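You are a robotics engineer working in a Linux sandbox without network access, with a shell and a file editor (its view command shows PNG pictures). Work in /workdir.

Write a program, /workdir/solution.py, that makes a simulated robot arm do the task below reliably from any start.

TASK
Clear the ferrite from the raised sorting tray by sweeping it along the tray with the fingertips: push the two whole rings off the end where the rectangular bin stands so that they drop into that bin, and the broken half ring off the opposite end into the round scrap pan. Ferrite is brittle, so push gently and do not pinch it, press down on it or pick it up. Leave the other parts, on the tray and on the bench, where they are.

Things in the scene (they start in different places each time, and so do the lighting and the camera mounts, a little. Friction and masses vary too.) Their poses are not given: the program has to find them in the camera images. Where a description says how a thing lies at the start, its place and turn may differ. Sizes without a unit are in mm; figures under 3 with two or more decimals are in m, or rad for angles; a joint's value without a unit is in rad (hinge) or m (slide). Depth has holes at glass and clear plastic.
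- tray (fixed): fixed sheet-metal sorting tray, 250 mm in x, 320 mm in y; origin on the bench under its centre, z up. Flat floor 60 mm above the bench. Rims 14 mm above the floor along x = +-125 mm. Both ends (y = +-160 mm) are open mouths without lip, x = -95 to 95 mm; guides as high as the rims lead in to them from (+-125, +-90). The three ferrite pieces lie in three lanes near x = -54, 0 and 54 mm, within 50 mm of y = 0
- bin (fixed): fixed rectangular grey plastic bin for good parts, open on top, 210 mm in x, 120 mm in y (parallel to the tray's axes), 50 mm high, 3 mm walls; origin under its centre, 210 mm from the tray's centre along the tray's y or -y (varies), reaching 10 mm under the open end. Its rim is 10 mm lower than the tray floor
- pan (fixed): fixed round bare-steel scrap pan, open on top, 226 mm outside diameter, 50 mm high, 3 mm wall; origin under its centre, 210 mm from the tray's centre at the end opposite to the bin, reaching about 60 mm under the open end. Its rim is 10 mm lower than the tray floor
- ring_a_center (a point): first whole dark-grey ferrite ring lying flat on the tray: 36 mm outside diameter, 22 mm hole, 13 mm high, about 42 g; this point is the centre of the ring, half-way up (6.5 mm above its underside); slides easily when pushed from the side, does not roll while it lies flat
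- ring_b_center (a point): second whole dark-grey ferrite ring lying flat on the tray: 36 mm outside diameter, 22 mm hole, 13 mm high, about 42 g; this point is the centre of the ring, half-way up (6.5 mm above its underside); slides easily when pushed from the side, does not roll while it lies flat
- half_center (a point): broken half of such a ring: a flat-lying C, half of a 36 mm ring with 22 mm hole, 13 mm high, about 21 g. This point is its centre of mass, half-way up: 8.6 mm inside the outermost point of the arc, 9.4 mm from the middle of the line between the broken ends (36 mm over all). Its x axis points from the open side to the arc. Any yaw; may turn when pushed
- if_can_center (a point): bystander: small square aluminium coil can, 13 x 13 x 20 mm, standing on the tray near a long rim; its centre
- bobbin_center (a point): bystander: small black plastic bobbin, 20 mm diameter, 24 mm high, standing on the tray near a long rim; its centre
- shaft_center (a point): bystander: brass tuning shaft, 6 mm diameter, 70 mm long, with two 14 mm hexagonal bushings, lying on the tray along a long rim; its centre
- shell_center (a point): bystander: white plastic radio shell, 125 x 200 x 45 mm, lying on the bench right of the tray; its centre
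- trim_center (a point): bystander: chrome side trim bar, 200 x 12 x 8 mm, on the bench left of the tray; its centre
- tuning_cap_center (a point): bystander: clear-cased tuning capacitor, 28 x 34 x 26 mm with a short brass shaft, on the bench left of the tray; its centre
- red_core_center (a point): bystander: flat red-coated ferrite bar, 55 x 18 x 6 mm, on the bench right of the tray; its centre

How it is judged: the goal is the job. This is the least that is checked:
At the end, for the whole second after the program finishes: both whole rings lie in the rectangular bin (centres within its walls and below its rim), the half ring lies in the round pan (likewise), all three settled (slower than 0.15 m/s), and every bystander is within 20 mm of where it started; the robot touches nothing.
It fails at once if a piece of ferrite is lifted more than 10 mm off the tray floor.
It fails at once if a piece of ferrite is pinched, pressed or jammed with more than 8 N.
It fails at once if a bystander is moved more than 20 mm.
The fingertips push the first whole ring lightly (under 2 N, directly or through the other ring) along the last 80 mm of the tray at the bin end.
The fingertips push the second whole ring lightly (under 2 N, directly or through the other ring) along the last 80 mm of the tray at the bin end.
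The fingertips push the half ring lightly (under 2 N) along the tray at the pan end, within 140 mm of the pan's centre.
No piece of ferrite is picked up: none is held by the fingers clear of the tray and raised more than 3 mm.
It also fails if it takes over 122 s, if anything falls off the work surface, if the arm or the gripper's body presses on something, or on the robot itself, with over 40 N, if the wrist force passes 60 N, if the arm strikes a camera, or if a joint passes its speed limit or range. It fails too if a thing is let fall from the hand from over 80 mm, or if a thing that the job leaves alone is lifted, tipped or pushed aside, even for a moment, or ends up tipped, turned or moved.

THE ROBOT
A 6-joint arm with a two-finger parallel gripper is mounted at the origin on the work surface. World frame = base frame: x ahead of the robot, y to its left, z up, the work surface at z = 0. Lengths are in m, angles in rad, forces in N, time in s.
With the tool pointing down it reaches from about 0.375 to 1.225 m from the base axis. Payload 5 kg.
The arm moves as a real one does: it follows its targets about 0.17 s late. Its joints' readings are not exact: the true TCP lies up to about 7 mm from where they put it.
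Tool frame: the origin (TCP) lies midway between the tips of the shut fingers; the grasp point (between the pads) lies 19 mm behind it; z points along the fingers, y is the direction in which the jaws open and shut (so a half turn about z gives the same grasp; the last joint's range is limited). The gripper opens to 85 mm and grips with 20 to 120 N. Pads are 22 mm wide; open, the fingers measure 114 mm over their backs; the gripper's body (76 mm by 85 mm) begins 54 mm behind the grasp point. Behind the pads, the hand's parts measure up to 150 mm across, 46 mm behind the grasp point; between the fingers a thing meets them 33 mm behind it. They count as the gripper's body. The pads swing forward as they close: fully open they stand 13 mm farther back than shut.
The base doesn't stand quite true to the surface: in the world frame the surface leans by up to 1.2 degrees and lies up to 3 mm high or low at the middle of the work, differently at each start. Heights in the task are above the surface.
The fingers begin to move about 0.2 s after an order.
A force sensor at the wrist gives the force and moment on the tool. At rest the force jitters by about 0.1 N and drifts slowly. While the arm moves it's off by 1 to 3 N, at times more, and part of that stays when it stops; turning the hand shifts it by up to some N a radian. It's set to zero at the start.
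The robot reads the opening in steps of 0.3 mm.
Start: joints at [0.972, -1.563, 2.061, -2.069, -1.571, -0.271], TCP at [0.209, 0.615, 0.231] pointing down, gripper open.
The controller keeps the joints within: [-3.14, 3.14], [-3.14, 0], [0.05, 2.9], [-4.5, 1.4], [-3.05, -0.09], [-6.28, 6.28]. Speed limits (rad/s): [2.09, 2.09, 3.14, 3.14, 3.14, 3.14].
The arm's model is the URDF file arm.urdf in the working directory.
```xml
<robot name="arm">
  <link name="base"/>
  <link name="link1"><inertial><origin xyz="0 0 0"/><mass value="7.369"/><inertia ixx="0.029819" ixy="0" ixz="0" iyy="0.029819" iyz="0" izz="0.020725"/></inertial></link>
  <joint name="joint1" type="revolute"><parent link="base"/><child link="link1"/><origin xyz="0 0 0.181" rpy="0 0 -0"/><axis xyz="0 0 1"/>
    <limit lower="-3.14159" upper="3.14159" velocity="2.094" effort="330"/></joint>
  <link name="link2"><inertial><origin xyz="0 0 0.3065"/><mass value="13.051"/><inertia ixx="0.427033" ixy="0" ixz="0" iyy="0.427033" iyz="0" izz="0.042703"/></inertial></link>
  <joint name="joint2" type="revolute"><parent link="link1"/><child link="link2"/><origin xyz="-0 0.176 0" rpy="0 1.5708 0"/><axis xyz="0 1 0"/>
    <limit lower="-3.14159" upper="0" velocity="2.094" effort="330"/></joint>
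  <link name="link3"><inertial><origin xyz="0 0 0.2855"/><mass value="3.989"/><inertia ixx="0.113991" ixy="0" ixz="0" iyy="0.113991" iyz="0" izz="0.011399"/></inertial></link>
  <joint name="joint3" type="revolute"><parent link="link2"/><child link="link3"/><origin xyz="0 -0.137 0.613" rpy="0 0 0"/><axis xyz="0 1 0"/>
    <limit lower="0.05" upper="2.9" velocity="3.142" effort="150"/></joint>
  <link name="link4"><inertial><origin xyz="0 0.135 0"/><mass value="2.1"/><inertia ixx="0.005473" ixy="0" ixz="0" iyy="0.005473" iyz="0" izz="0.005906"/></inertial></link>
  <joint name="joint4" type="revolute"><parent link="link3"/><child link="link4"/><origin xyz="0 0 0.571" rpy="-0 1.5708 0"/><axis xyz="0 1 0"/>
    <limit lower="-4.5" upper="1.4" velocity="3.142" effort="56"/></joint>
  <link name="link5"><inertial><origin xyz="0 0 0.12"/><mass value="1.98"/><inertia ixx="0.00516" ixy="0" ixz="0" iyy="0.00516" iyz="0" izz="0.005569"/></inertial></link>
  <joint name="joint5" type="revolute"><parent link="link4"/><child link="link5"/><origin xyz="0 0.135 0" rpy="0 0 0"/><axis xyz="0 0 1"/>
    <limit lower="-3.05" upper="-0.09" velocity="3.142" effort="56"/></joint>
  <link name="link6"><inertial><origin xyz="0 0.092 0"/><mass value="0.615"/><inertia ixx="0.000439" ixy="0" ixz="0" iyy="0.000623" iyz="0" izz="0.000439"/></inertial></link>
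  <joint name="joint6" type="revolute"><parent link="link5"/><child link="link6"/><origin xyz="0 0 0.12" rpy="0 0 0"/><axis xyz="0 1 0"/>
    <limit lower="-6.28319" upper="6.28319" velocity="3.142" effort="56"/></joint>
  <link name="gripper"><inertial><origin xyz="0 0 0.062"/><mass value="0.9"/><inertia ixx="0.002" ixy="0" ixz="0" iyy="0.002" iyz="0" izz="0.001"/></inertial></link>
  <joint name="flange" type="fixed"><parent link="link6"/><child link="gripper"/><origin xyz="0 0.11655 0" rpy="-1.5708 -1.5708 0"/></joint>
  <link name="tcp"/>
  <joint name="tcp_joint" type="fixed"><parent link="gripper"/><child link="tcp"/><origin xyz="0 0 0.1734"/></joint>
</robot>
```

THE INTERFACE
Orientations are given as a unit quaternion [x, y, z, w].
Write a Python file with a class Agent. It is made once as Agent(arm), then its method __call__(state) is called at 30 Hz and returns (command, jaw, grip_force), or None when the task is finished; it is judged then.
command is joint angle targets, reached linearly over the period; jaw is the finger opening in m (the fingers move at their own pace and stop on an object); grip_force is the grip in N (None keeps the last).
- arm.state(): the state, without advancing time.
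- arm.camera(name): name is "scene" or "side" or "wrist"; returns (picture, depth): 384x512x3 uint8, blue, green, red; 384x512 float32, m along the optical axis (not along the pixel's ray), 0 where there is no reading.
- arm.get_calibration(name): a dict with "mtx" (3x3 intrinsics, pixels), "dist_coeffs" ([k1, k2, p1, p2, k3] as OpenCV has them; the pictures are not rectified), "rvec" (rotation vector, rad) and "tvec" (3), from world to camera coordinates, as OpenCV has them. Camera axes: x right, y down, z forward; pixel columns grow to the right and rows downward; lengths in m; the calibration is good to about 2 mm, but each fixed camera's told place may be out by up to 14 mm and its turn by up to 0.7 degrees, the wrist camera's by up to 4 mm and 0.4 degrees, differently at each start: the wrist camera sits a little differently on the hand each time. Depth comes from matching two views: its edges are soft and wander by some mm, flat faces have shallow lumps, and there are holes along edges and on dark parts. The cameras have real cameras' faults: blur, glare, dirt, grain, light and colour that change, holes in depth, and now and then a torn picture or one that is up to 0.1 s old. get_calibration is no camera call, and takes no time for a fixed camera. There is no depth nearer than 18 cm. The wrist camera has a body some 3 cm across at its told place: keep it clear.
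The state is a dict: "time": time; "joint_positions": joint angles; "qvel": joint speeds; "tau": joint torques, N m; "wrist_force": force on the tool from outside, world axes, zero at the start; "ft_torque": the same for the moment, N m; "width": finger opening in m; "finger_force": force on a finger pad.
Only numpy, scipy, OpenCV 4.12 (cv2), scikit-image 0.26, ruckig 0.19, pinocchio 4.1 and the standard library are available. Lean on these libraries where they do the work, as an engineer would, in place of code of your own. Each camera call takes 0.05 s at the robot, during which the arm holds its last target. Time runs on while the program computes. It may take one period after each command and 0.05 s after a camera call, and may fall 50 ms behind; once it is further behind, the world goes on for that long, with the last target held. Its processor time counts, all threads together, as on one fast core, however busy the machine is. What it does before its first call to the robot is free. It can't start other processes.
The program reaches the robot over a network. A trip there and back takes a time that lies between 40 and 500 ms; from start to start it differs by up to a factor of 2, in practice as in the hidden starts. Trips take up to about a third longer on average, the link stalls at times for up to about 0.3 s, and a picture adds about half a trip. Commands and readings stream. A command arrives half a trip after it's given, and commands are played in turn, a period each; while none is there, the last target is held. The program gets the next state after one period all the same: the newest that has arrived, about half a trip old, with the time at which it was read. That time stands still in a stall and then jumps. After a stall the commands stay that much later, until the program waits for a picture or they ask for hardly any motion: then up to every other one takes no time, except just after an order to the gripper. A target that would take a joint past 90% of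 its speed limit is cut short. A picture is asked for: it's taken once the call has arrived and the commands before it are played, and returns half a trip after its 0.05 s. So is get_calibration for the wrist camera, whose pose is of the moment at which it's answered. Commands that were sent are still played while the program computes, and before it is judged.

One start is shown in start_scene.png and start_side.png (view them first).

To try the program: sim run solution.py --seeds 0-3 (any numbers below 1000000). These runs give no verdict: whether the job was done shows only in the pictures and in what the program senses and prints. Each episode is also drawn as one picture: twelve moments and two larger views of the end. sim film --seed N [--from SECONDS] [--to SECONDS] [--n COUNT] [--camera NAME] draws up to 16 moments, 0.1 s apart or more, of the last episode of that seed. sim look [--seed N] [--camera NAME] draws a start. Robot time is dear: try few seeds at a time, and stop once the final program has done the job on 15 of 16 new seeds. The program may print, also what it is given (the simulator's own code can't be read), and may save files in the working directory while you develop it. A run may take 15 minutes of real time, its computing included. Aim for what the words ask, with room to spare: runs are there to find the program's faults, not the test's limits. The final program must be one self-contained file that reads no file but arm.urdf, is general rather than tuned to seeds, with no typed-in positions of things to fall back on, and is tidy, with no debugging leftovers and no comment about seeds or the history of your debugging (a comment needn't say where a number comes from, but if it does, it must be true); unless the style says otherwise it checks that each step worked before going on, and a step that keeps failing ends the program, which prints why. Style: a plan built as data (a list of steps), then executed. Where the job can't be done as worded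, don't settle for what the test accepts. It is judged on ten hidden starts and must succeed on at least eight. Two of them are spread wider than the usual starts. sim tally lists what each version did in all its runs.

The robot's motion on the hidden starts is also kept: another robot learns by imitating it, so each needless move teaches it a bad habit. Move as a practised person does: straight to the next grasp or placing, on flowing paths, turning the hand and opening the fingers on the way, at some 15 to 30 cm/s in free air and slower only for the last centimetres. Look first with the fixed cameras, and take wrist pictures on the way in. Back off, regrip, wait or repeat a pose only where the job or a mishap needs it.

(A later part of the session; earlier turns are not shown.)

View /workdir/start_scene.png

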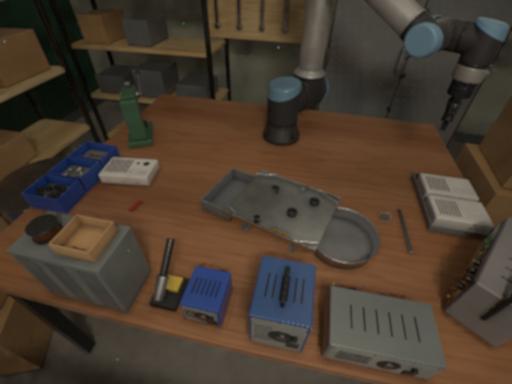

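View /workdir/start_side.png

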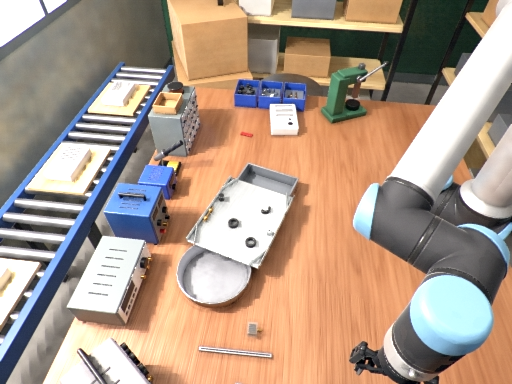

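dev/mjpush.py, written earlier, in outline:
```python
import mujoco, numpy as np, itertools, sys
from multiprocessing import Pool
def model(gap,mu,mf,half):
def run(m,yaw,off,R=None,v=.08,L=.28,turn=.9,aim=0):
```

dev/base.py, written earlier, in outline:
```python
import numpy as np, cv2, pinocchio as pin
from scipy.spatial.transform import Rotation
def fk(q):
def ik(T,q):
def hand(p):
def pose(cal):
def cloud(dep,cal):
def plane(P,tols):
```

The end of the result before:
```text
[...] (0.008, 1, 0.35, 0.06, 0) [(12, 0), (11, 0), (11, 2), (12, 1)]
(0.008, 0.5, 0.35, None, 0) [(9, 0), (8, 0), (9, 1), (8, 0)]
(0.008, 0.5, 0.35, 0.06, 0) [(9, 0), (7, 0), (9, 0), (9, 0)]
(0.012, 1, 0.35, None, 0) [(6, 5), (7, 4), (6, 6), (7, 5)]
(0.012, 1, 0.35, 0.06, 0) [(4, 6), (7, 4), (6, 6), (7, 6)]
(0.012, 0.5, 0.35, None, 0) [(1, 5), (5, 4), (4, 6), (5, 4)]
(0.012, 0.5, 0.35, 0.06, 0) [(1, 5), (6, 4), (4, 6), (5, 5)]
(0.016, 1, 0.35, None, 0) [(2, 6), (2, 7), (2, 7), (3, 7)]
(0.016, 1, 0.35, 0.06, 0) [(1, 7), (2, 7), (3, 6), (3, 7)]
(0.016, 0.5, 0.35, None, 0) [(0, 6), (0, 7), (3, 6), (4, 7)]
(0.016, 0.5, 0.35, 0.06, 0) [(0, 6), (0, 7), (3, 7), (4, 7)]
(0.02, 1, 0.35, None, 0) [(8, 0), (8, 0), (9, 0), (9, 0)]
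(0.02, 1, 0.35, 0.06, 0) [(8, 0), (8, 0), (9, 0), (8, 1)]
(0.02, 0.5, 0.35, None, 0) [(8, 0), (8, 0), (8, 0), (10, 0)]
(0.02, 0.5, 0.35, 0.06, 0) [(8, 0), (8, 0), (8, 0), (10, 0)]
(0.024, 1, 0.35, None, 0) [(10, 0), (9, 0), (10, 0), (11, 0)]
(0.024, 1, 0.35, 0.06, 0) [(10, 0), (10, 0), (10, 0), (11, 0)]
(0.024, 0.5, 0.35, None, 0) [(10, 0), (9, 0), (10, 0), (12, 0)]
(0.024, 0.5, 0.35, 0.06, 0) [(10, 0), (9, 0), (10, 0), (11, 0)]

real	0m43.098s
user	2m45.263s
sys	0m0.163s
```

```bash
cd /workdir/dev; cat > mjmap.py <<'E'
from mjpush import *
def run2(m,yaw,off,v=.08,L=.25):
    d=mujoco.MjData(m); d.qpos[3:7]=[np.cos(yaw/2),0,0,np.sin(yaw/2)]
    d.qpos[7:9]=[-.036,off]
    for _ in range(int(L/v/.01)):
        d.qvel[6:9]=v,0,0; mujoco.mj_step(m,d,5)
        if d.qpos[0]-d.qpos[7]<-.015: return '.'
    r=d.qpos[:2]-d.qpos[7:9]; y=np.degrees(2*np.arctan2(d.qpos[6],d.qpos[3])); y=abs((y+180)%360-180)
    if r[0]<.012: return 'w'
    return 'O' if y<50 else 'A' if y>130 else 's'
offs=np.arange(-20,21,2)*.001
def job(a):
    gap,mu,mf,yaw=a; m=model(gap,mu,mf,True)
    return ''.join(run2(m,np.radians(yaw),o) for o in offs)
if __name__=='__main__':
  with Pool(4) as p:
    gaps=(0,.006,.010,.013,.016)
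    for mu,mf in((1,.35),(.5,.25)):
        print(mu,gaps)
        for yaw in range(0,181,15): print('%3d'%yaw,' | '.join(p.map(job,[(g,mu,mf,yaw) for g in gaps])),flush=True)
E
time python3 mjmap.py
```

```text
1 (0, 0.006, 0.01, 0.013, 0.016)
  0 .........OOO......... | ..........O.......... | ...w......O......w... | ....w....wOO....w.... | ....ww..wOOO...ww....
 15 ..........OO......... | .........O........... | .........O.....OOw... | .........OO....ww.... | ....w...OOO...wwww...
 30 .........wOw......... | ........wO........... | .........O...wwwOw... | ........O....wwww.... | ......wwOOw.wwwwww...
 45 ..................... | ..................... | ...........wwwww..... | .......O..wwwwwww.... | ......OOwwwwwwwwww...
 60 ..................... | .......w............. | ......wwwwwwww....... | .....wwwwwwwwww...... | ....OOwwwwwwwwww.....
 75 ..................... | .........w....A...... | .......wwww...AA..... | .......wwwww.AAAA.... | ......wwwwwwAAAAA....
 90 ..................... | .............AA...... | ............AAAA..... | .......ww.AAAAAAA.... | ......wwwwAAAAAAA....
105 ............A........ | ...........AAAA...... | ..........AAAAAA..... | ........wAAAAAAAA.... | ......wwAAAAAAAAA....
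120 ...........AA........ | .........AAAAAA...... | ........AAAAAAAA..... | .......AAAAAAAAAA.... | .....AAAAAAAAAAAA....
135 ..........AAAA....... | ........AAAAAAA...... | .......AAAAAAAAA..... | ......AAAAAAAAAAA.... | .....AAAAAAAAAAAAA...
150 ........AAAAAA....... | .......AAAAAAAA...... | ......AAAAAAAAAA..... | .....AAAAAAAAAAAA.... | ....AAAAAAAAAAAAAA...
165 ........AAAAAA....... | ......AAAAAAAAA...... | .....AAAAAAAAAAA..... | ....wAAAAAAAAAAAA.... | ....AAAAAAAAAAAAAA...
180 .......AAAAAA........ | ......AAAAAAAAA...... | .....AAAAAAAAAAA..... | ....AAAAAAAAAAAA..... | ...AAAAAAAAAAAAAA....
0.5 (0, 0.006, 0.01, 0.013, 0.016)
  0 .........OOO......... | ..........O.......... | ...w......O......w... | ....w....OOO....w.... | ....ww...OOO...ww....
 15 ..........OO......... | ..........O.......... | ..........O....www... | .........OO....www... | ........OOOO..www....
 30 ...........O......... | ..........O.......... | .............wwwww... | .........OO..wwwww... | ........OOO.wwwwww...
 45 ..........O.......... | ..................... | ........O..wwwwww.... | ........O.wwwwwww.... | .......OOOwwwwwwww...
 60 ........O............ | .......O............. | ......O.wwwwwww...... | ......O.wwwwwww...... | .....OOwwwwwwwww.....
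 75 ............A........ | .............A....... | .......wwww.AAA...... | ......wwwwwwAAAA..... | .....wwwwwwwAAAAA....
 90 ............A........ | ...........AAA....... | .......w...AAAA...... | ......wwwAAAAAAA..... | .....wwwwwAAAAAAA....
105 ...........AA........ | ..........AAAA....... | .........AAAAAA...... | ......AAAAAAAAAA..... | .....AwwAAAAAAAAA....
120 ..........wAA........ | .........AAAAAA...... | ........AAAAAAAA..... | ......AAAAAAAAAA..... | .....AAAAAAAAAAAA....
135 .........AAAAA....... | ........AAAAAAA...... | ......AAAAAAAAAA..... | ......AAAAAAAAAAA.... | .....AAAAAAAAAAAAA...
150 ........AAAAAA....... | .......AAAAAAAA...... | ......AAAAAAAAAA..... | .....AAAAAAAAAAAA.... | ....AAAAAAAAAAAAAA...
165 ........AAAAAA....... | ......AAAAAAAAA...... | .....AAAAAAAAAAA..... | ....AAAAAAAAAAAAA.... | ....AAAAAAAAAAAAAA...
180 ........AAAAAA....... | ......AAAAAAAAA...... | .....AAAAAAAAAAA..... | .....AAAAAAAAAAAA.... | ....AAAAAAAAAAAAAA...

real	0m52.439s
user	2m13.977s
sys	0m0.270s
```

```bash
cd /workdir/dev; cat > v3.py <<'E'
from base import *
import glob,pickle
S=[]
for f in sorted(glob.glob('../data/w_*')):
    L=pickle.load(open(f,'rb')); S.append((L[0]['im'],L[0]['cal'],L[0]['st']))
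    d=L[1]; P=cloud(d['dep'],d['cal'])[d['dep']>0]
    for y0 in np.arange(-.4,.4,.1):
        k=(P[:,1]>y0)&(P[:,1]<y0+.1)&(P[:,0]>.72)&(P[:,0]<1.)&(P[:,2]>.09)
        if k.sum()>5: print(round(y0,1),P[k,0].min().round(3),P[k,2].max().round(3),np.median(P[k,2]).round(3),end=' | ')
    print()
for f in sorted(glob.glob('../data/cap*')):
    d=pickle.load(open(f,'rb')); S.append((d['wrist'][0][0],d['wrist_cal'],d['state']))
rows=[]
for im,cal,st in S[:6]:
    T=fk(st['joint_positions']); pts=np.array([[x,s*y,-.013] for s in(1,-1) for x,y in((.011,.0427),(-.011,.0427),(.011,.0497))])
    uv=cv2.projectPoints(pts@T[:3,:3].T+T[:3,3],cal['rvec'],cal['tvec'],cal['mtx'],cal['dist_coeffs'])[0][:,0]
    g=(255*(im/255.)**.6).astype(np.uint8); g=cv2.resize(g,None,fx=5,fy=5,interpolation=cv2.INTER_CUBIC)
    for u,v in uv: cv2.circle(g,(int(u*5+2),int(v*5+2)),3,(0,255,0),-1)
    rows.append(np.hstack([g[1175:1575,750:1075],g[1175:1575,1925:2250]]))
print(uv)
cv2.imwrite('../pics/v.png',np.vstack([np.hstack(rows[:3]),np.hstack(rows[3:])]))
E
python3 v3.py
```

View /workdir/pics/v.png

```text
-0.4 0.831 0.23 0.198 | -0.3 0.832 0.231 0.179 | -0.2 0.826 0.151 0.117 | -0.0 0.803 0.161 0.157 | 0.1 0.8 0.183 0.157 | 0.2 0.849 0.121 0.099 | 0.3 0.847 0.105 0.1 | 
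-0.4 0.801 0.234 0.202 | -0.3 0.831 0.234 0.183 | -0.2 0.83 0.158 0.113 | -0.1 0.87 0.094 0.091 | -0.0 0.809 0.168 0.163 | 0.1 0.803 0.188 0.165 | 0.2 0.819 0.133 0.107 | 0.3 0.844 0.114 0.108 | 
-0.4 0.781 0.235 0.204 | -0.3 0.807 0.237 0.182 | -0.2 0.822 0.157 0.115 | -0.1 0.858 0.094 0.091 | -0.0 0.804 0.168 0.162 | 0.1 0.788 0.188 0.164 | 0.2 0.818 0.14 0.105 | 0.3 0.829 0.111 0.106 | 
-0.4 0.836 0.226 0.194 | -0.3 0.829 0.224 0.178 | -0.2 0.84 0.144 0.11 | -0.0 0.814 0.153 0.148 | 0.1 0.821 0.172 0.148 | 0.2 0.842 0.149 0.091 | 0.3 0.862 0.094 0.091 | 
[[407.32989551 244.30770415]
 [400.89218666 291.17155917]
 [424.18946657 244.2576897 ]
 [199.55974126 244.55448356]
 [202.01358096 291.5478766 ]
 [182.51282494 244.53272465]]
```

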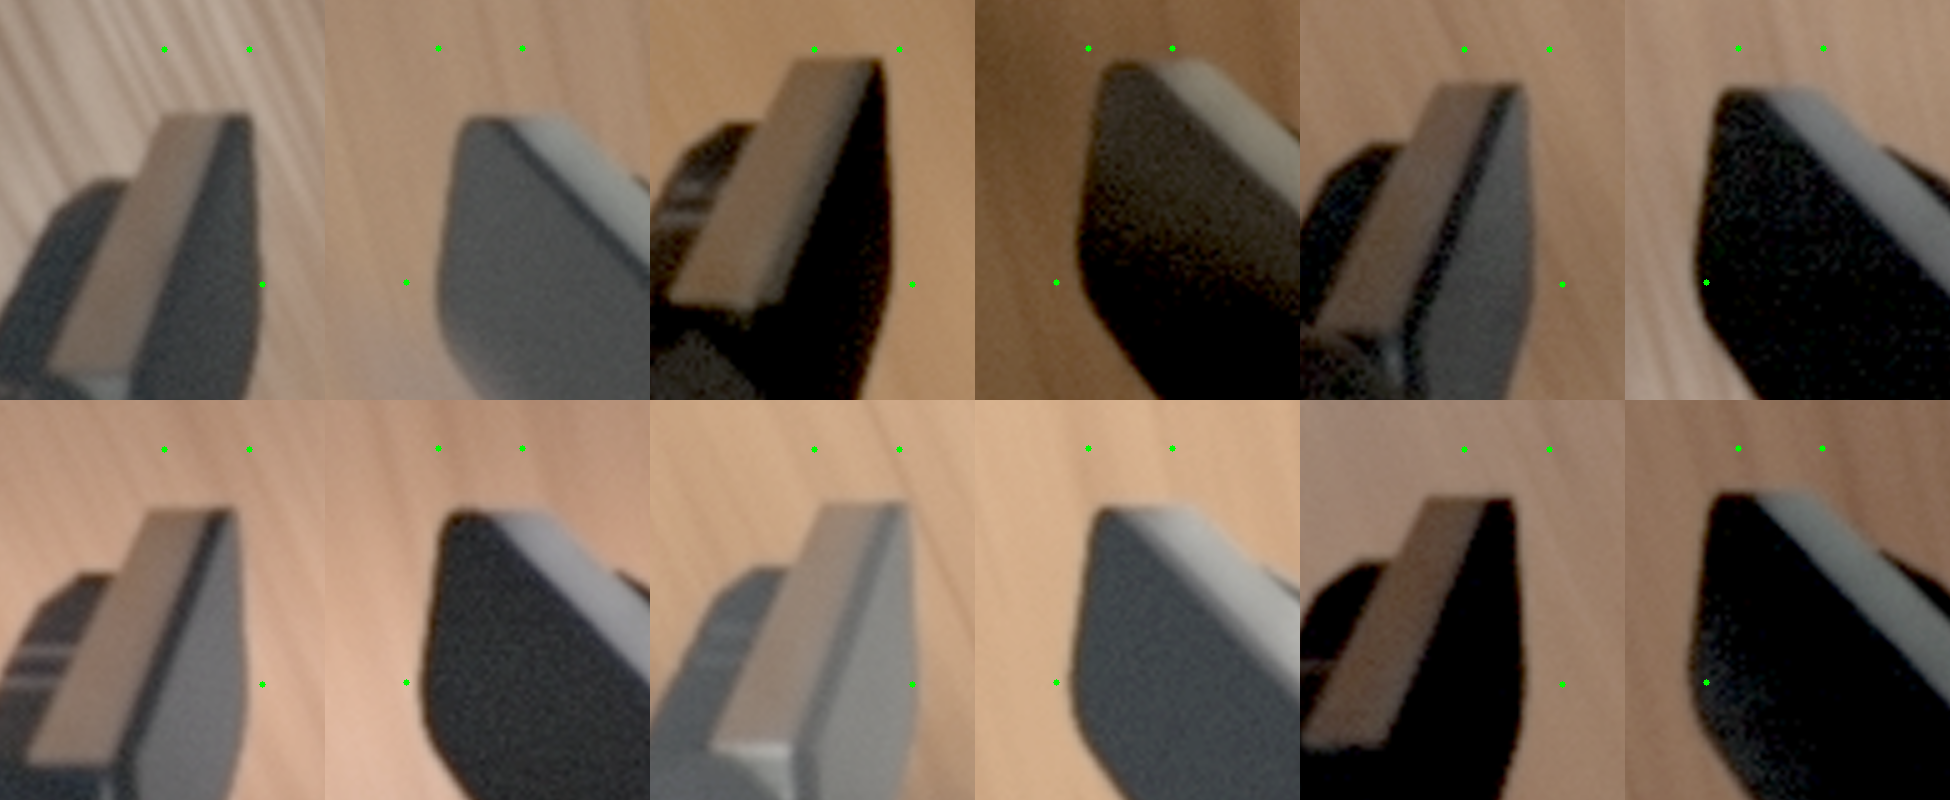

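```bash
cd /workdir; cat > solution.py <<'E'
"""Sweep two ferrite rings off a tray into its bin and a half ring into its scrap pan.

A fixed camera finds the tray and its bin end; one wrist picture from above gives the floor,
the pieces and the bystanders. The sweeps are then planned as a list of steps. The fingers stay
a little apart, as a fork that cradles the piece. After each sweep the fixed camera checks that
the piece has left the tray; if that is in doubt, the wrist camera looks again and the rest is
planned anew.

The tray frame has its origin in the middle of the tray floor, z up and y towards the bin.
A hand pose is (x, y, z, yaw of the tool's x axis), with the fingers pointing down.
"""
import itertools
import os
from dataclasses import dataclass

import cv2
import numpy as np
import pinocchio as pin
from scipy import ndimage
from scipy.optimize import least_squares

PERIOD = 1 / 30

# The parts.
TRAY_X, TRAY_Y = 0.125, 0.160           # half sizes
MOUTH_X, GUIDE_Y = 0.095, 0.090
FLOOR_HEIGHT = 0.060
CONTAINER_Y = 0.210
BIN_X, BIN_Y, PAN_RADIUS = 0.1035, 0.0585, 0.1115   # to the middle of the walls
RING_OUT, RING_IN, RING_HEIGHT = 0.018, 0.011, 0.013
HALF_COM = 0.0094                       # half ring: from the arc's centre to the centre of mass
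HALF_RADIUS = 0.021                     # half ring: enclosing circle about the centre of mass

# The hand.
JAW_OPEN, JAW_FORK, JAW_RELEASE = 0.085, 0.015, 0.026
GRIP_FORCE = 20.0
PAD_HALF = 0.011
FORK_HALF = 0.018                       # half width over the fingers' backs near the tips
HAND_RADIUS = 0.070
TIP_CORNER = (0.0085, 0.0427, -0.0140)  # visible inner corner of an open fingertip, tool frame

# Heights of the fingertips above the tray floor.
PUSH_HEIGHT, TRAVEL_HEIGHT, SURVEY_HEIGHT = 0.0055, 0.048, 0.315

# Motion.
AIR_SPEED, LANDING_SPEED, TOUCH_SPEED = 0.28, 0.08, 0.045
RING_SPEED, HALF_SPEED = 0.10, 0.08
ACCELERATION = 0.6
YAW_LEVER = 0.15                        # m of path that one rad of turn counts for
STANDOFF = 0.009                        # between the fork and the piece on landing
SETTLE_TIME = 0.3
FORCE_LIMIT = 8.0
MAX_SURVEYS = 6
TIME_LIMIT = 100.0


class Failure(Exception):
    """The job cannot go on."""


class Setback(Exception):
    """A step did not work out; look again and make a new plan."""


# ---------------------------------------------------------------------------- geometry

def unit(angle):
    return np.stack([np.cos(angle), np.sin(angle)], axis=-1)


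def wrap(angle, period=2 * np.pi):
    return (angle + period / 2) % period - period / 2


def turned(points, angle):
    """Plane points turned about the origin."""
    c, s = np.cos(angle), np.sin(angle)
    x, y = points[..., 0], points[..., 1]
    return np.stack([c * x - s * y, s * x + c * y], axis=-1)


def transform(frame, points):
    return points @ frame[:3, :3].T + frame[:3, 3]


def level_frame(xy, yaw, z=0.0):
    frame = np.eye(4)
    frame[:3, :3] = cv2.Rodrigues(np.array([0.0, 0.0, yaw]))[0]
    frame[:3, 3] = *xy, z
    return frame


def yaw_of(frame):
    return np.arctan2(frame[1, 0], frame[0, 0])


def fit_plane(points, tolerances):
    """The frame, lifted and tilted from the points' own, that lies in their dominant plane."""
    if len(points) < 200:
        raise Setback("too few depth readings to fit a plane")
    design = np.c_[points[:, :2], np.ones(len(points))]
    coef = np.array([0.0, 0.0, np.median(points[:, 2])])
    for tolerance in tolerances:
        near = abs(design @ coef - points[:, 2]) < tolerance
        coef = np.linalg.lstsq(design[near], points[near, 2], rcond=None)[0]
    frame = np.eye(4)
    frame[:3, :3] = cv2.Rodrigues(np.array([coef[1], -coef[0], 0.0]))[0]
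    frame[2, 3] = coef[2]
    return frame


class Grid:
    """A raster over a plane, centred on its origin: columns along x, rows along y."""

    def __init__(self, half_x, half_y, step):
        self.step = step
        self.centre = np.array([round(half_x / step), round(half_y / step)])
        axes = [np.arange(-n, n + 1) * step for n in self.centre]
        self.xy = np.stack(np.meshgrid(*axes), axis=-1)
        self.x, self.y = self.xy[..., 0], self.xy[..., 1]

    def cells(self, xy):
        index = np.clip(np.rint(xy / self.step).astype(int) + self.centre, 0, 2 * self.centre)
        return index[..., 1], index[..., 0]

    def mark(self, xy):
        """The cells that hold a point."""
        mask = np.zeros(self.x.shape, bool)
        mask[self.cells(xy[(abs(xy) < self.centre * self.step).all(axis=1)])] = True
        return mask

    def distance(self, mask):
        free = (~mask).astype(np.uint8)
        return cv2.distanceTransform(free, cv2.DIST_L2, 5).clip(0, 1e4) * self.step

    def match(self, evidence, template, size, yaws):
        """Best (score, place, yaw) of template(x, y), a weight for each cell, on the evidence."""
        patch, best = Grid(size, size, self.step), (-np.inf, None, None)
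        for yaw in yaws:
            local = turned(patch.xy, -yaw)
            kernel = template(local[..., 0], local[..., 1]).astype(np.float32)
            score = cv2.filter2D(evidence.astype(np.float32), -1, kernel,
                                 borderType=cv2.BORDER_CONSTANT)
            cell = np.unravel_index(score.argmax(), score.shape)
            if score[cell] > best[0]:
                best = score[cell], self.xy[cell], yaw
        return best


def contrast(inside, outside):
    """Template weights that give the mean of one region less the mean of another."""
    return inside / inside.sum() - outside / outside.sum()


TRAY_GRID = Grid(0.150, 0.220, 0.001)


# ---------------------------------------------------------------------------- perception

class View:
    """One picture with depth, and the world pose of the camera that took it."""

    def __init__(self, picture, depth, calibration, pose=None):
        self.picture, self.depth = picture, depth
        self.matrix = np.asarray(calibration["mtx"], float)
        self.distortion = np.asarray(calibration["dist_coeffs"], float)
        self.pose = told_pose(calibration) if pose is None else pose

    def cloud(self, frame):
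        """Each pixel's point in the frame; NaN where there is no depth."""
        rows, columns = self.depth.shape
        pixels = np.stack(np.meshgrid(np.arange(columns), np.arange(rows)), axis=-1)
        rays = cv2.undistortPoints(pixels.reshape(-1, 1, 2).astype(np.float32), self.matrix,
                                   self.distortion).reshape(rows, columns, 2)
        depth = np.where(self.depth > 0, self.depth, np.nan)[..., None]
        return transform(np.linalg.inv(frame) @ self.pose, np.dstack([rays * depth, depth]))

    def project(self, points):
        local = transform(np.linalg.inv(self.pose), points.reshape(-1, 3))
        pixels = cv2.projectPoints(local, np.zeros(3), np.zeros(3), self.matrix, self.distortion)[0]
        return pixels.reshape(*points.shape[:-1], 2)

    def from_above(self, layer, frame, grid, z):
        """A per-pixel layer resampled on the grid at height z in the frame; NaN out of view."""
        rows, columns = (np.linspace(0, n - 1, 21) for n in grid.x.shape)
        knots = np.stack(np.meshgrid(columns, rows), axis=-1) - grid.centre
        pixels = self.project(transform(frame, np.dstack([knots * grid.step, np.full((21, 21), z)])))
        maps = [ndimage.zoom(pixels[..., i], np.array(grid.x.shape) / 21, order=1) for i in (0, 1)]
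        return cv2.remap(layer.astype(np.float32), *np.float32(maps), cv2.INTER_LINEAR,
                         borderMode=cv2.BORDER_CONSTANT, borderValue=np.nan)

    def darkness(self, frame, grid, z):
        """How much darker each cell is than its surroundings, from 0 to 1."""
        grey = cv2.GaussianBlur(cv2.cvtColor(self.picture, cv2.COLOR_BGR2GRAY), (0, 0), 0.7)
        grey = np.nan_to_num(self.from_above(grey, frame, grid, z))
        around = cv2.medianBlur(grey.astype(np.uint8), 2 * round(0.035 / grid.step) + 1)
        return np.clip(1 - (grey + 1) / (around + 1.0), 0, 1)


def told_pose(calibration):
    extrinsic = np.eye(4)
    extrinsic[:3, :3] = cv2.Rodrigues(np.asarray(calibration["rvec"], float))[0]
    extrinsic[:3, 3] = np.ravel(calibration["tvec"])
    return np.linalg.inv(extrinsic)


def correct_mount(view):
    """The wrist camera's pose in the tool frame, shifted so that the open fingertips are where
    the picture shows them. The view's pose is the told one, in the tool frame."""
    zoom, reach = 4, 20
    x, y, z = TIP_CORNER
    corners = np.array([[x, y, z], [x, -y, z]])
    colour = cv2.GaussianBlur(cv2.cvtColor(view.picture, cv2.COLOR_BGR2LAB).astype(np.float32),
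                              (0, 0), 0.8)
    seen = []
    for corner, pixel in zip(corners, view.project(corners)):
        patch = cv2.getRectSubPix(colour, (129, 129), tuple(pixel))
        patch = cv2.resize(patch, None, fx=zoom, fy=zoom, interpolation=cv2.INTER_CUBIC)
        middle, span = patch.shape[0] // 2, reach * zoom
        score = 0
        # Two edges meet at the corner: one along the pad's tip, one across its thickness.
        for axis, edge in ((1, [-0.015, 0, 0]), (0, [0, 0.005 * np.sign(corner[1]), 0])):
            strength = np.sqrt(np.linalg.norm(np.gradient(patch, axis=axis), axis=2))
            samples = view.project(corner + np.linspace(0.15, 1, 12)[:, None] * edge) - pixel
            for u, v in np.rint(samples * zoom).astype(int) + middle:
                score = score + strength[v - span:v + span + 1, u - span:u + span + 1]
        v, u = np.unravel_index(score.argmax(), score.shape)
        seen.append(pixel + (np.array([u, v]) - span + 0.5) / zoom)
    fit = least_squares(lambda shift: (view.project(corners - shift) - seen).ravel(), np.zeros(3))
    if abs(fit.fun).max() > 1.5 or np.linalg.norm(fit.x) > 0.0075:
        raise Setback("the fingertips are not clear in the wrist picture")
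    mount = view.pose.copy()
    mount[:3, 3] += fit.x
    return mount


def find_tray(view):
    """Rough tray frame from a fixed camera, and the points of tall things about it."""
    points = view.cloud(np.eye(4))[view.depth > 0]
    points = points[(abs(points[:, 0] - 0.65) < 0.5) & (abs(points[:, 1]) < 0.65)]
    bench = fit_plane(points[abs(points[:, 2]) < 0.045][::5], (0.03, 0.015, 0.008, 0.005))
    bench = bench @ level_frame((0.65, 0), 0)
    points = transform(np.linalg.inv(bench), points)
    xy, height = points[:, :2], points[:, 2]

    def plateau(x, y):
        outside = np.maximum(abs(x) - TRAY_X, abs(y) - TRAY_Y)
        return contrast(outside < 0, (outside > 0.005) & (outside < 0.035))

    yaws = np.radians(np.arange(0, 180, 6))
    for step in (0.012, 0.006):
        grid = Grid(0.5, 0.65, step)
        level = grid.mark(xy[abs(height - FLOOR_HEIGHT - 0.005) < 0.014])
        score, centre, yaw = grid.match(level, plateau, 0.26, yaws)
        yaws = yaw + np.radians(np.arange(-5, 6))
    if score < 0.5:
        raise Setback("no tray in the picture")

    walls = turned(xy[(height > 0.022) & (height < 0.056)] - centre, -yaw)
    grid = Grid(0.16, 0.37, 0.004)
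    near_wall = grid.distance(grid.mark(walls)) < 0.012
    bin_wall = np.c_[np.linspace(-BIN_X, BIN_X, 30), np.full(30, CONTAINER_Y + BIN_Y)]
    pan_wall = PAN_RADIUS * unit(np.linspace(0.7, np.pi - 0.7, 30)) + [0, CONTAINER_Y]
    both = np.vstack([bin_wall, -pan_wall])
    support = [max(near_wall[grid.cells(side * both + [0, slip])].mean()
                   for slip in (-0.01, 0, 0.01)) for side in (1, -1)]
    if max(support) < 0.6 or abs(support[0] - support[1]) < 0.2:
        raise Setback("cannot tell the bin from the pan")
    if support[1] > support[0]:
        yaw += np.pi
    tall = transform(bench, points[(height > 0.125) & (height < 0.24)])
    return bench @ level_frame(centre, yaw, FLOOR_HEIGHT), tall


def rim_gap(x, y):
    """Distance inwards from the rims and guides."""
    slope = (TRAY_X - MOUTH_X) / (TRAY_Y - GUIDE_Y)
    guide = (TRAY_X - slope * (np.minimum(abs(y), TRAY_Y) - GUIDE_Y) - abs(x)) / np.hypot(1, slope)
    return np.hypot(np.minimum(TRAY_X - abs(x), guide).clip(0), (abs(y) - TRAY_Y).clip(0))


def refine_tray(view, rough):
    """The tray frame from a wrist view: the floor's plane, then the tray's outline in it."""
    cloud = view.cloud(rough)
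    frame = rough @ fit_plane(cloud[(abs(cloud) < [0.09, 0.13, 0.035]).all(axis=2)],
                              (0.012, 0.006, 0.004, 0.003))
    grid = Grid(0.20, 0.23, 0.002)
    height = view.from_above(view.cloud(frame)[..., 2], frame, grid, 0.005)
    evidence = (height > -0.01).astype(float) - (height <= -0.01) + (height > 0.006)

    def outline(x, y):
        outside = np.maximum(abs(x) - TRAY_X, abs(y) - TRAY_Y)
        return contrast((outside <= 0.002) & (outside > -0.008), (outside > 0.002) & (outside < 0.012))

    score, centre, yaw = grid.match(evidence, outline, 0.2, np.radians(np.arange(-7, 7.1, 1)))
    if score < 1.0:
        raise Setback("the tray's outline is not clear in the wrist picture")
    return frame @ level_frame(centre, yaw)


@dataclass(eq=False)
class Piece:
    whole: bool
    place: np.ndarray                   # centre of mass, tray frame
    yaw: float = 0.0                    # half ring: from the open side to the arc

    def __str__(self):
        return "a ring" if self.whole else "the half ring"

    def gap(self, xy):
        """Distance from the points to the piece's convex outline."""
        if self.whole:
            return np.linalg.norm(xy - self.place, axis=-1) - RING_OUT
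        local = turned(xy - self.place, -self.yaw) + [HALF_COM, 0]
        x, y = local[..., 0], local[..., 1]
        return np.where(x > 0, np.hypot(x, y) - RING_OUT, np.hypot(x, (abs(y) - RING_OUT).clip(0)))


def ring_template(x, y):
    radius = np.hypot(x, y)
    wall = (radius > RING_IN + 0.0005) & (radius < RING_OUT - 0.0005)
    return contrast(wall, (radius < RING_IN - 0.002) | (abs(radius - RING_OUT - 0.004) < 0.002))


def half_template(x, y):
    radius = np.hypot(x, y)
    wall = (radius > RING_IN + 0.0005) & (radius < RING_OUT - 0.0005) & (x > 0)
    beside = (radius < RING_IN - 0.002) | (radius > RING_OUT + 0.002) | (x < -0.002)
    return contrast(wall, beside & (radius < RING_OUT + 0.006) & (x > -0.008))


def find_pieces(view, tray):
    """The ferrite on the tray, and a map of the distance to everything else on it."""
    grid = TRAY_GRID
    cloud = view.cloud(tray)
    height = view.from_above(cloud[..., 2], tray, grid, RING_HEIGHT - 0.001)
    dark = view.darkness(tray, grid, RING_HEIGHT - 0.001)
    # Where depth has a hole, a dark cell counts as ferrite and a bright one as floor.
    top = np.where(np.isnan(height), np.clip((dark - 0.15) / 0.3, 0, 0.8),
                   np.clip(np.minimum(height - 0.003, 0.023 - height) / 0.007, 0, 1))
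    top[(rim_gap(grid.x, grid.y) < 0.004) | (abs(grid.y) > TRAY_Y + 0.015)] = 0

    pieces = []
    while len(pieces) < 2:
        score, centre, _ = grid.match(top, ring_template, 0.025, [0])
        wall = top[grid.cells(centre + 0.0145 * unit(np.linspace(0, 2 * np.pi, 36)))]
        if score < 0.5 or (wall > 0.3).mean() < 0.75:
            break
        pieces.append(Piece(True, centre))
        top[pieces[-1].gap(grid.xy) < 0.002] = 0
    _, _, yaw = grid.match(top, half_template, 0.025, np.radians(np.arange(0, 360, 20)))
    score, centre, yaw = grid.match(top, half_template, 0.025, yaw + np.radians(np.arange(-15, 16, 5)))
    if score > 0.5:
        pieces.append(Piece(False, centre + HALF_COM * unit(yaw), yaw))

    raised = (cloud[..., 2] > 0.0045) & (cloud[..., 2] < 0.04)
    solid = grid.mark(cloud[ndimage.binary_opening(raised, np.ones((3, 3)))][:, :2])
    solid |= ndimage.binary_opening(np.isnan(height) & (dark > 0.4), np.ones((5, 5)))
    solid &= abs(grid.y) < TRAY_Y
    for piece in pieces:
        solid &= piece.gap(grid.xy) > 0.006
    return pieces, np.minimum(grid.distance(solid), rim_gap(grid.x, grid.y))


# ---------------------------------------------------------------------------- sweep planning

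@dataclass
class Sweep:
    piece: Piece
    track: np.ndarray                   # the piece's way, (x, y) in the tray frame
    fork: np.ndarray                    # the fingertips' way, (x, y, heading) in the tray frame


def candidate_tracks(start, side):
    """Ways from the start over the tray's end at y = side * TRAY_Y: a leg in any forward
    direction, a rounded bend, and a leg out of the mouth. Returns points and headings."""
    start = start * [1, side]
    to_end = max(TRAY_Y - start[1], 0.005)
    corners, exits = [], []
    for exit_x in np.r_[np.linspace(-0.06, 0.06, 7), np.clip(start[0], -0.06, 0.06)]:
        end = np.array([exit_x, start[1] + to_end])
        bends = [start + length * unit(np.radians(angle))
                 for angle in range(10, 171, 10) for length in (0.025, 0.05, 0.075, 0.11)]
        for corner in [(start + end) / 2] + bends:
            if end[1] - corner[1] > max(1.3 * abs(end[0] - corner[0]), 0.3 * to_end):
                corners.append(corner)
                exits.append(end)
    if not corners:
        corners, exits = [start + [0, to_end / 2]], [start + [0, to_end]]
    corner, end = np.array(corners)[:, None], np.array(exits)[:, None]
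    legs = [np.linalg.norm(point - corner, axis=2, keepdims=True) for point in (start, end)]
    enter = corner + (start - corner) * np.minimum(0.7, 0.05 / legs[0])
    leave = corner + (end - corner) * np.minimum(0.7, 0.05 / legs[1])
    short, t = np.linspace(0, 1, 5)[:-1, None], np.linspace(0, 1, 12)[:, None]
    points = np.concatenate([start + (enter - start) * short,
                             (1 - t) ** 2 * enter + 2 * t * (1 - t) * corner + t ** 2 * leave,
                             leave + (end - leave) * np.linspace(0, 1, 15)[1:, None]], axis=1)
    points = points * [1, side]
    along = np.gradient(points, axis=1)
    return points, np.arctan2(along[..., 1], along[..., 0])


def fork_hold(piece, heading):
    """How to meet the piece when pushing along the heading: the fingertips' distance behind its
    centre on landing and while pushing, their offset to the left, and the risk of losing it."""
    if piece.whole:
        lead = PAD_HALF + np.sqrt(RING_OUT ** 2 - (JAW_FORK / 2) ** 2)
        return np.broadcast_arrays(lead + STANDOFF, lead, 0 * heading, 0)
    # The fork cradles the arc if that faces it; else it takes one horn between the fingers.
    # With the open side squarely towards the fork, the piece tends to roll off.
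    angle = wrap(piece.yaw - heading)
    degrees = np.degrees(abs(angle))
    offset = np.sign(angle) * np.interp(degrees, [20, 45, 60, 90, 120, 180],
                                        [0.010, 0.005, 0.002, 0.004, 0.002, 0])
    risk = np.interp(degrees, [15, 35, 50, 85, 115], [0.6, 0.2, 0.06, 0.06, 0])
    rear = HALF_COM * np.cos(angle) + RING_OUT * np.where(degrees < 90, abs(np.sin(angle)), 1)
    return np.broadcast_arrays(PAD_HALF + rear + STANDOFF, PAD_HALF + 0.006, offset, risk)


def crowding(gap, comfortable):
    """The cost of passing within a gap: none if it is comfortable, prohibitive on touching."""
    return 0.6 * np.clip(1 - gap / comfortable, 0, None) ** 2 + 10 * (gap < 0.002)


class SweepOptions:
    """All the candidate sweeps of one piece, with their costs in metres of path."""

    def __init__(self, piece, others, clearance, headroom):
        self.piece = piece
        self.tracks, heading = candidate_tracks(piece.place, 1 if piece.whole else -1)
        landing, lead, offset, risk = (v[:, None] for v in fork_hold(piece, heading[:, 0]))

        def behind(points, angle, back):
            shift = turned(np.stack(np.broadcast_arrays(-back, offset), axis=-1), angle)
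            return np.dstack([points + shift, angle])

        overrun = 0.018 if piece.whole else 0.030
        beyond = self.tracks[:, -1:] + overrun * unit(heading[:, -1:])
        self.forks = np.concatenate([behind(self.tracks[:, :1], heading[:, :1], landing),
                                     behind(self.tracks, heading, lead),
                                     behind(beyond, heading[:, -1:], lead)], axis=1)
        outline = np.array(list(itertools.product((-PAD_HALF, PAD_HALF), (-FORK_HALF, 0, FORK_HALF))))
        tips = TRAY_GRID.cells(self.forks[:, :, None, :2] + turned(outline, self.forks[:, :, 2:]))
        # A piece that already lies close to something only has to get no closer.
        radius = RING_OUT if piece.whole else HALF_RADIUS + 0.003
        centres = TRAY_GRID.cells(self.tracks)

        def gap(distance):
            own = distance[centres]
            own = own.min(axis=1) - np.minimum(radius, own[:, 0] - 0.006)
            return np.minimum(own, distance[tips].min(axis=(1, 2)))

        steps = np.linalg.norm(np.diff(self.tracks, axis=1), axis=2)
        bends = abs(np.diff(heading, axis=1))
        sharpness = (bends / steps).max(axis=1)
        hand_gap = headroom[TRAY_GRID.cells(self.forks[..., :2])].min(axis=1) - HAND_RADIUS
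        self.cost = (steps.sum(axis=1) + risk[:, 0] + 0.06 * bends.sum(axis=1)
                     + 0.03 * abs(np.cos(heading[:, 0])) + 0.004 * (sharpness - 20).clip(0)
                     + 1.5 * (abs(self.tracks[:, -1, 0]) - 0.04).clip(0)
                     + 1.5 * crowding(gap(clearance), 0.018) + 10 * (0.02 - hand_gap).clip(0))
        self.cost_beside = {other: crowding(gap(other.gap(TRAY_GRID.xy)), 0.014) for other in others}

    def best(self, still_there):
        cost = self.cost + sum(self.cost_beside[other] for other in still_there)
        i = cost.argmin()
        return cost[i], Sweep(self.piece, self.tracks[i], self.forks[i])


def plan_sweeps(pieces, clearance, headroom, hand):
    """The cheapest order and ways to sweep the pieces off, as far as there is room for them."""
    options = {piece: SweepOptions(piece, [p for p in pieces if p is not piece], clearance, headroom)
               for piece in pieces}
    plans = []
    for order in itertools.permutations(pieces):
        total, sweeps, place = 0, [], hand
        for i, piece in enumerate(order):
            cost, sweep = options[piece].best(order[i + 1:])
            if cost >= 10:
                break
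            total += cost + 0.5 * np.linalg.norm(sweep.fork[0, :2] - place)
            sweeps.append(sweep)
            place = sweep.fork[-1, :2]
        plans.append((total - 100 * len(sweeps), sweeps))
    return min(plans, key=lambda plan: plan[0])[1]


# ---------------------------------------------------------------------------- checking a sweep

def left_the_tray(before, after, tray, sweep, remaining, clearance):
    """Whether a fixed camera, which saw the piece before its sweep, now clearly sees nothing
    new along its way. The tray frame is the one in that camera's own coordinates."""
    grid = Grid(0.150, 0.220, 0.002)
    dark_before, dark_after = (cv2.blur(view.darkness(tray, grid, RING_HEIGHT / 2), (5, 5))
                               for view in (before, after))
    seen = dark_before[sweep.piece.gap(grid.xy) < 0.01].max()
    watched = (grid.distance(grid.mark(sweep.track)) < 0.045) & (abs(grid.y) < TRAY_Y - 0.004)
    watched &= clearance[TRAY_GRID.cells(grid.xy)] > 0.012
    hand = after.from_above(after.cloud(tray)[..., 2], tray, grid, RING_HEIGHT / 2) > 0.025
    watched &= grid.distance(hand) > 0.018
    unchanged = ndimage.maximum_filter(dark_before, 3) * (sweep.piece.gap(grid.xy) > 0.015)
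    left = (dark_after - unchanged)[watched].max(initial=0)
    return seen > 0.15 and left < 0.55 * seen


# ---------------------------------------------------------------------------- motion

class Kinematics:
    def __init__(self):
        beside = os.path.join(os.path.dirname(os.path.abspath(__file__)), "arm.urdf")
        self.model = pin.buildModelFromUrdf(beside if os.path.exists(beside) else "arm.urdf")
        self.data = self.model.createData()
        self.tcp = self.model.getFrameId("tcp")

    def frame(self, joints):
        pin.framesForwardKinematics(self.model, self.data, np.asarray(joints, float))
        return self.data.oMf[self.tcp].homogeneous.copy()

    def joints(self, pose, near):
        goal = pin.SE3(level_frame(pose[:2], pose[3], pose[2]) @ np.diag([1.0, -1, -1, 1]))
        joints = np.array(near, float)
        for _ in range(20):
            error = pin.log6(pin.SE3(self.frame(joints)).actInv(goal)).vector
            if np.linalg.norm(error) < 1e-6:
                return joints
            jacobian = pin.computeFrameJacobian(self.model, self.data, joints, self.tcp)
            joints = joints + np.linalg.solve(jacobian, error)
        raise Failure("a pose is out of the arm's reach")


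def trajectory(waypoints):
    """Poses, a period apart, from rest to rest along waypoints (x, y, z, yaw, speed, blend).
    The speed holds on the way to a waypoint; its corner is rounded within the blend distance.
    Also returns for each pose the index of the waypoint that it is heading for."""
    scale = np.array([1, 1, 1, YAW_LEVER])
    points = waypoints[:, :4] * scale
    lengths = np.linalg.norm(np.diff(points, axis=0), axis=1).clip(1e-6)
    path, goals = [points[:1]], [[1]]
    t = np.linspace(0, 1, 13)[:, None]
    for i in range(1, len(points) - 1):
        enter, leave = (points[i] + (points[j] - points[i]) * min(waypoints[i, 5] / length, 0.499)
                        for j, length in ((i - 1, lengths[i - 1]), (i + 1, lengths[i])))
        path.append((1 - t) ** 2 * enter + 2 * t * (1 - t) * points[i] + t ** 2 * leave)
        goals.append([i] * 7 + [i + 1] * 6)
    path, goals = np.vstack(path + [points[-1:]]), np.concatenate(goals + [[len(points) - 1]])

    along = np.r_[0, np.cumsum(np.linalg.norm(np.diff(path, axis=0), axis=1))]
    s, ds = np.linspace(0, along[-1] + 1e-6, int(along[-1] / 0.001) + 4, retstep=True)
    goals = goals[np.searchsorted(along, s).clip(0, len(along) - 1)]
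    path = np.stack([np.interp(s, along, column) for column in path.T], axis=1)
    bend = ndimage.gaussian_filter1d(np.gradient(path, ds, axis=0), 3, axis=0, order=1, mode="nearest")
    squared = np.minimum(waypoints[goals, 4] ** 2,
                         ACCELERATION * ds / (np.linalg.norm(bend, axis=1) + 1e-9))
    squared[[0, -1]] = 0
    ramp = 2 * ACCELERATION * s
    squared = np.minimum.accumulate(squared - ramp) + ramp
    squared = np.minimum.accumulate((squared + ramp)[::-1])[::-1] - ramp
    speed = np.sqrt(squared.clip(0))
    times = np.r_[0, np.cumsum(2 * ds / (speed[1:] + speed[:-1]))]
    ticks = np.arange(-1, times[-1] / PERIOD + 3) * PERIOD
    progress = ndimage.uniform_filter1d(np.interp(ticks, times, s), 5, mode="nearest")
    poses = np.stack([np.interp(progress, s, column) for column in path.T], axis=1) / scale
    return poses, goals[np.searchsorted(s, progress).clip(0, len(s) - 1)]


@dataclass
class Move:
    """A step: follow the waypoints. jaws maps a waypoint's index to the opening ordered on the
    way to it. From the waypoint guard_from on, unexpected contact ends the move."""
    waypoints: np.ndarray
    jaws: dict
    guard_from: int = 1


@dataclass
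class Check:
    """A step: make sure that the swept piece has left the tray."""
    sweep: Sweep


@dataclass
class Survey:
    """A step: take a wrist picture, and add the steps for whatever is on the tray to the plan."""


def survey_steps(pose, tray, mount):
    """Go where the wrist camera has the whole tray in view, clear of the fingers."""
    yaw = pose[3] + wrap(yaw_of(tray) + np.pi / 2 - pose[3], np.pi)
    # The clear part of the picture is centred about 6 degrees from straight down.
    camera = np.array([mount[0, 3] - 0.105 * (SURVEY_HEIGHT - mount[2, 3]), -mount[1, 3]])
    goal = np.r_[tray[:2, 3] - turned(camera, yaw), tray[2, 3] + SURVEY_HEIGHT, yaw]
    waypoints = [[*pose, 0, 0], [*goal, AIR_SPEED, 0]]
    if pose[2] < tray[2, 3] + TRAVEL_HEIGHT - 0.015:
        waypoints.insert(1, [*pose[:2], tray[2, 3] + 1.5 * TRAVEL_HEIGHT, pose[3], AIR_SPEED, 0.03])
    return [Move(np.array(waypoints), {}, len(waypoints)), Survey()]


def sweep_steps(pose, tray, sweep, push_height):
    """Come down behind the piece, push it over the edge, and rise."""
    heading = sweep.fork[:, 2] + yaw_of(tray)
    yaw = heading - heading[0] + pose[3] + wrap(heading[0] - pose[3], np.pi)
    travelled = np.r_[0, np.cumsum(np.linalg.norm(np.diff(sweep.fork[:, :2], axis=0), axis=1))]
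    speed = RING_SPEED if sweep.piece.whole else HALF_SPEED

    def waypoint(xy, z, angle, limit, blend):
        return [*transform(tray, np.r_[xy, z]), angle, limit, blend]

    first, last = sweep.fork[0], sweep.fork[-1]
    waypoints = [[*pose, 0, 0],
                 waypoint(first[:2], TRAVEL_HEIGHT + 0.008, yaw[0], AIR_SPEED, 0.03),
                 waypoint(first[:2], push_height, yaw[0], LANDING_SPEED, 0.004)]
    for point, angle, distance in zip(sweep.fork[1:], yaw[1:], travelled[1:]):
        limit = TOUCH_SPEED if distance < travelled[1] + 0.004 else speed
        waypoints.append(waypoint(point[:2], push_height, angle, limit, 0.01))
    waypoints.append(waypoint(last[:2] + 0.012 * unit(last[2]), TRAVEL_HEIGHT, yaw[-1], AIR_SPEED, 0))
    jaws = {1: JAW_FORK}
    if not sweep.piece.whole:
        jaws[len(waypoints) - 2] = JAW_RELEASE      # frees a horn that hangs between the fingers
    return [Move(np.array(waypoints), jaws, 2), Check(sweep)]


# ---------------------------------------------------------------------------- execution

class Agent:
    def __init__(self, arm):
        self.arm = arm
        self.kinematics = Kinematics()
        self.state = arm.state()
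        self.joints = np.array(self.state["joint_positions"], float)
        frame = self.kinematics.frame(self.joints)
        self.pose = np.r_[frame[:3, 3], yaw_of(frame)]
        self.jaw = JAW_OPEN
        self.push_height = PUSH_HEIGHT
        self.plan = []
        self.surveys = 0
        self.expected = None            # the pieces thought to be on the tray; None at first
        self.commands = self.run()

    def __call__(self, state):
        self.state = state
        try:
            return next(self.commands, None)
        except Failure as failure:
            print(f"Stopped: {failure}.")
            return None

    def run(self):
        self.look_from_the_start()
        actions = {Move: self.move, Survey: self.survey, Check: self.check}
        self.plan = survey_steps(self.pose, self.tray, self.mount)
        while self.plan:
            step = self.plan.pop(0)
            try:
                yield from actions[type(step)](step)
            except Setback as setback:
                if self.surveys >= MAX_SURVEYS or self.state["time"] > TIME_LIMIT:
                    raise Failure(f"{setback}, and there are no tries left") from None
                print(f"Looking again: {setback}.")
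                self.plan = survey_steps(self.pose, self.tray, self.mount)
        print("Done: no ferrite is left on the tray.")

    def look_from_the_start(self):
        """Find the tray with a fixed camera, and the wrist camera's place on the hand."""
        for name in ("scene", "side", "scene", "side"):
            self.fixed_camera, self.first_view = name, self.fixed_view(name)
            try:
                self.tray, self.tall = find_tray(self.first_view)
                break
            except Setback as setback:
                print(f"The {name} camera: {setback}.")
        else:
            raise Failure("the fixed cameras do not show the tray with its bin and pan")
        self.fixed_tray = self.tray

        self.wrist = self.arm.get_calibration("wrist")
        self.mount = np.linalg.inv(self.kinematics.frame(self.joints)) @ told_pose(self.wrist)
        for _ in range(2):
            try:
                self.mount = correct_mount(View(*self.arm.camera("wrist"), self.wrist, self.mount))
                return
            except Setback as setback:
                print(f"The wrist camera's place stays as told so far: {setback}.")

    def fixed_view(self, name):
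        return View(*self.arm.camera(name), self.arm.get_calibration(name))

    def command(self, pose):
        self.pose = pose
        self.joints = self.kinematics.joints(pose, self.joints)
        return self.joints, self.jaw, GRIP_FORCE

    def hold(self, duration):
        for _ in range(round(duration / PERIOD)):
            yield self.command(self.pose)

    def move(self, step):
        jaws, baseline = dict(step.jaws), None
        for pose, goal in zip(*trajectory(step.waypoints)):
            for index in [i for i in jaws if i <= goal]:
                self.jaw = jaws.pop(index)
            if goal >= step.guard_from:
                force = np.asarray(self.state["wrist_force"])
                baseline = force if baseline is None else baseline
                if np.linalg.norm(force - baseline) > FORCE_LIMIT:
                    self.push_height = min(self.push_height + 0.002, RING_HEIGHT - 0.003)
                    raise Setback("the fingers met something solid")
            yield self.command(pose)

    def survey(self, _):
        self.surveys += 1
        yield from self.hold(SETTLE_TIME)
        picture, depth = self.arm.camera("wrist")
        view = View(picture, depth, self.wrist, self.kinematics.frame(self.joints) @ self.mount)
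        self.tray = refine_tray(view, self.tray)
        pieces, self.clearance = find_pieces(view, self.tray)
        if self.expected is None and len(pieces) < 3:
            raise Setback(f"only {len(pieces)} of the 3 pieces are to be seen")
        self.expected = pieces
        if not pieces:
            return

        to_tray = np.linalg.inv(self.tray)
        around = Grid(0.30, 0.35, 0.005)
        tall = around.mark(transform(np.linalg.inv(self.fixed_tray), self.tall)[:, :2])
        headroom = around.distance(tall)[around.cells(TRAY_GRID.xy)]
        sweeps = plan_sweeps(pieces, self.clearance, headroom, transform(to_tray, self.pose[:3])[:2])
        if not sweeps:
            raise Setback("there is no room to get behind any piece")
        pose = self.pose
        for sweep in sweeps:
            move, check = sweep_steps(pose, self.tray, sweep, self.push_height)
            self.plan += [move, check]
            pose = move.waypoints[-1, :4]
        if len(sweeps) < len(pieces):
            self.plan += survey_steps(pose, self.tray, self.mount)

    def check(self, step):
        yield from self.hold(0.1)
        piece = step.sweep.piece
        self.expected = [other for other in self.expected if other is not piece]
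        view = self.fixed_view(self.fixed_camera)
        if not left_the_tray(self.first_view, view, self.fixed_tray, step.sweep, self.expected,
                             self.clearance):
            raise Setback(f"it is not clear that {piece} has left the tray")
E
cd dev; cat > t1.py <<'E'
import sys; sys.path.insert(0,'/workdir')
from solution import *
import glob,pickle,time
K=Kinematics()
for f in sorted(glob.glob('../data/cap*')):
    d=pickle.load(open(f,'rb'))
    for n in('scene','side'):
        t=time.time(); T,_=find_tray(View(*d[n][0],d[n+'_cal'])); print(n,T[:3,3].round(3),np.degrees(yaw_of(T)).round(1),round(time.time()-t,2))
    m=np.linalg.inv(K.frame(d['state']['joint_positions']))@told_pose(d['wrist_cal'])
    for i in (0,1): print(((correct_mount(View(*d['wrist'][i],d['wrist_cal'],m))-m)[:3,3]*1e3).round(2))
for f in sorted(glob.glob('../data/w_*')):
    L=pickle.load(open(f,'rb')); V=lambda d:View(d['im'],d['dep'],d['cal'])
    t=time.time();print(((correct_mount(View(L[0]['im'],L[0]['dep'],L[0]['cal'],m))-m)[:3,3]*1e3).round(2),time.time()-t)
    T,tall=find_tray(V(L[1])); print(T[:3,3].round(3),np.degrees(yaw_of(T)).round(1))
    t=time.time();T=refine_tray(V(L[2]),T); print(T[:3,3].round(3),np.degrees(yaw_of(T)).round(1),time.time()-t)
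    t=time.time();P,c=find_pieces(V(L[2]),T); print([(p.whole,p.place.round(3),round(p.yaw,2)) for p in P],time.time()-t)
    t=time.time();S=plan_sweeps(P,c,c*0+1,np.zeros(2)); print(len(S),time.time()-t)
E
OMP_NUM_THREADS=1 python3 t1.py
```

```text
scene [ 0.536 -0.026  0.054] 166.0 0.19
side [ 0.559 -0.025  0.052] 166.0 0.14
[ 2.26 -0.78 -0.57]
[ 2.26 -0.78 -0.57]
scene [0.585 0.012 0.05 ] -17.0 0.13
side [0.585 0.006 0.049] -18.0 0.13
[0.95 2.62 0.24]
[0.92 2.69 0.41]
scene [ 0.495 -0.139  0.072] 163.0 0.14
side [ 0.501 -0.139  0.048] 163.0 0.13
[ 1.4  -1.18  1.16]
[ 1.4  -1.18  1.16]
[ 1.56 -0.58  2.59] 0.09228992462158203
[0.577 0.017 0.052] -15.0
Traceback (most recent call last):
  File "/workdir/dev/t1.py", line 15, in <module>
    t=time.time();T=refine_tray(V(L[2]),T); print(T[:3,3].round(3),np.degrees(yaw_of(T)).round(1),time.time()-t)
                    ~~~~~~~~~~~^^^^^^^^^^^
  File "/workdir/solution.py", line 297, in refine_tray
    raise Setback("the tray's outline is not clear in the wrist picture")
solution.Setback: the tray's outline is not clear in the wrist picture
```

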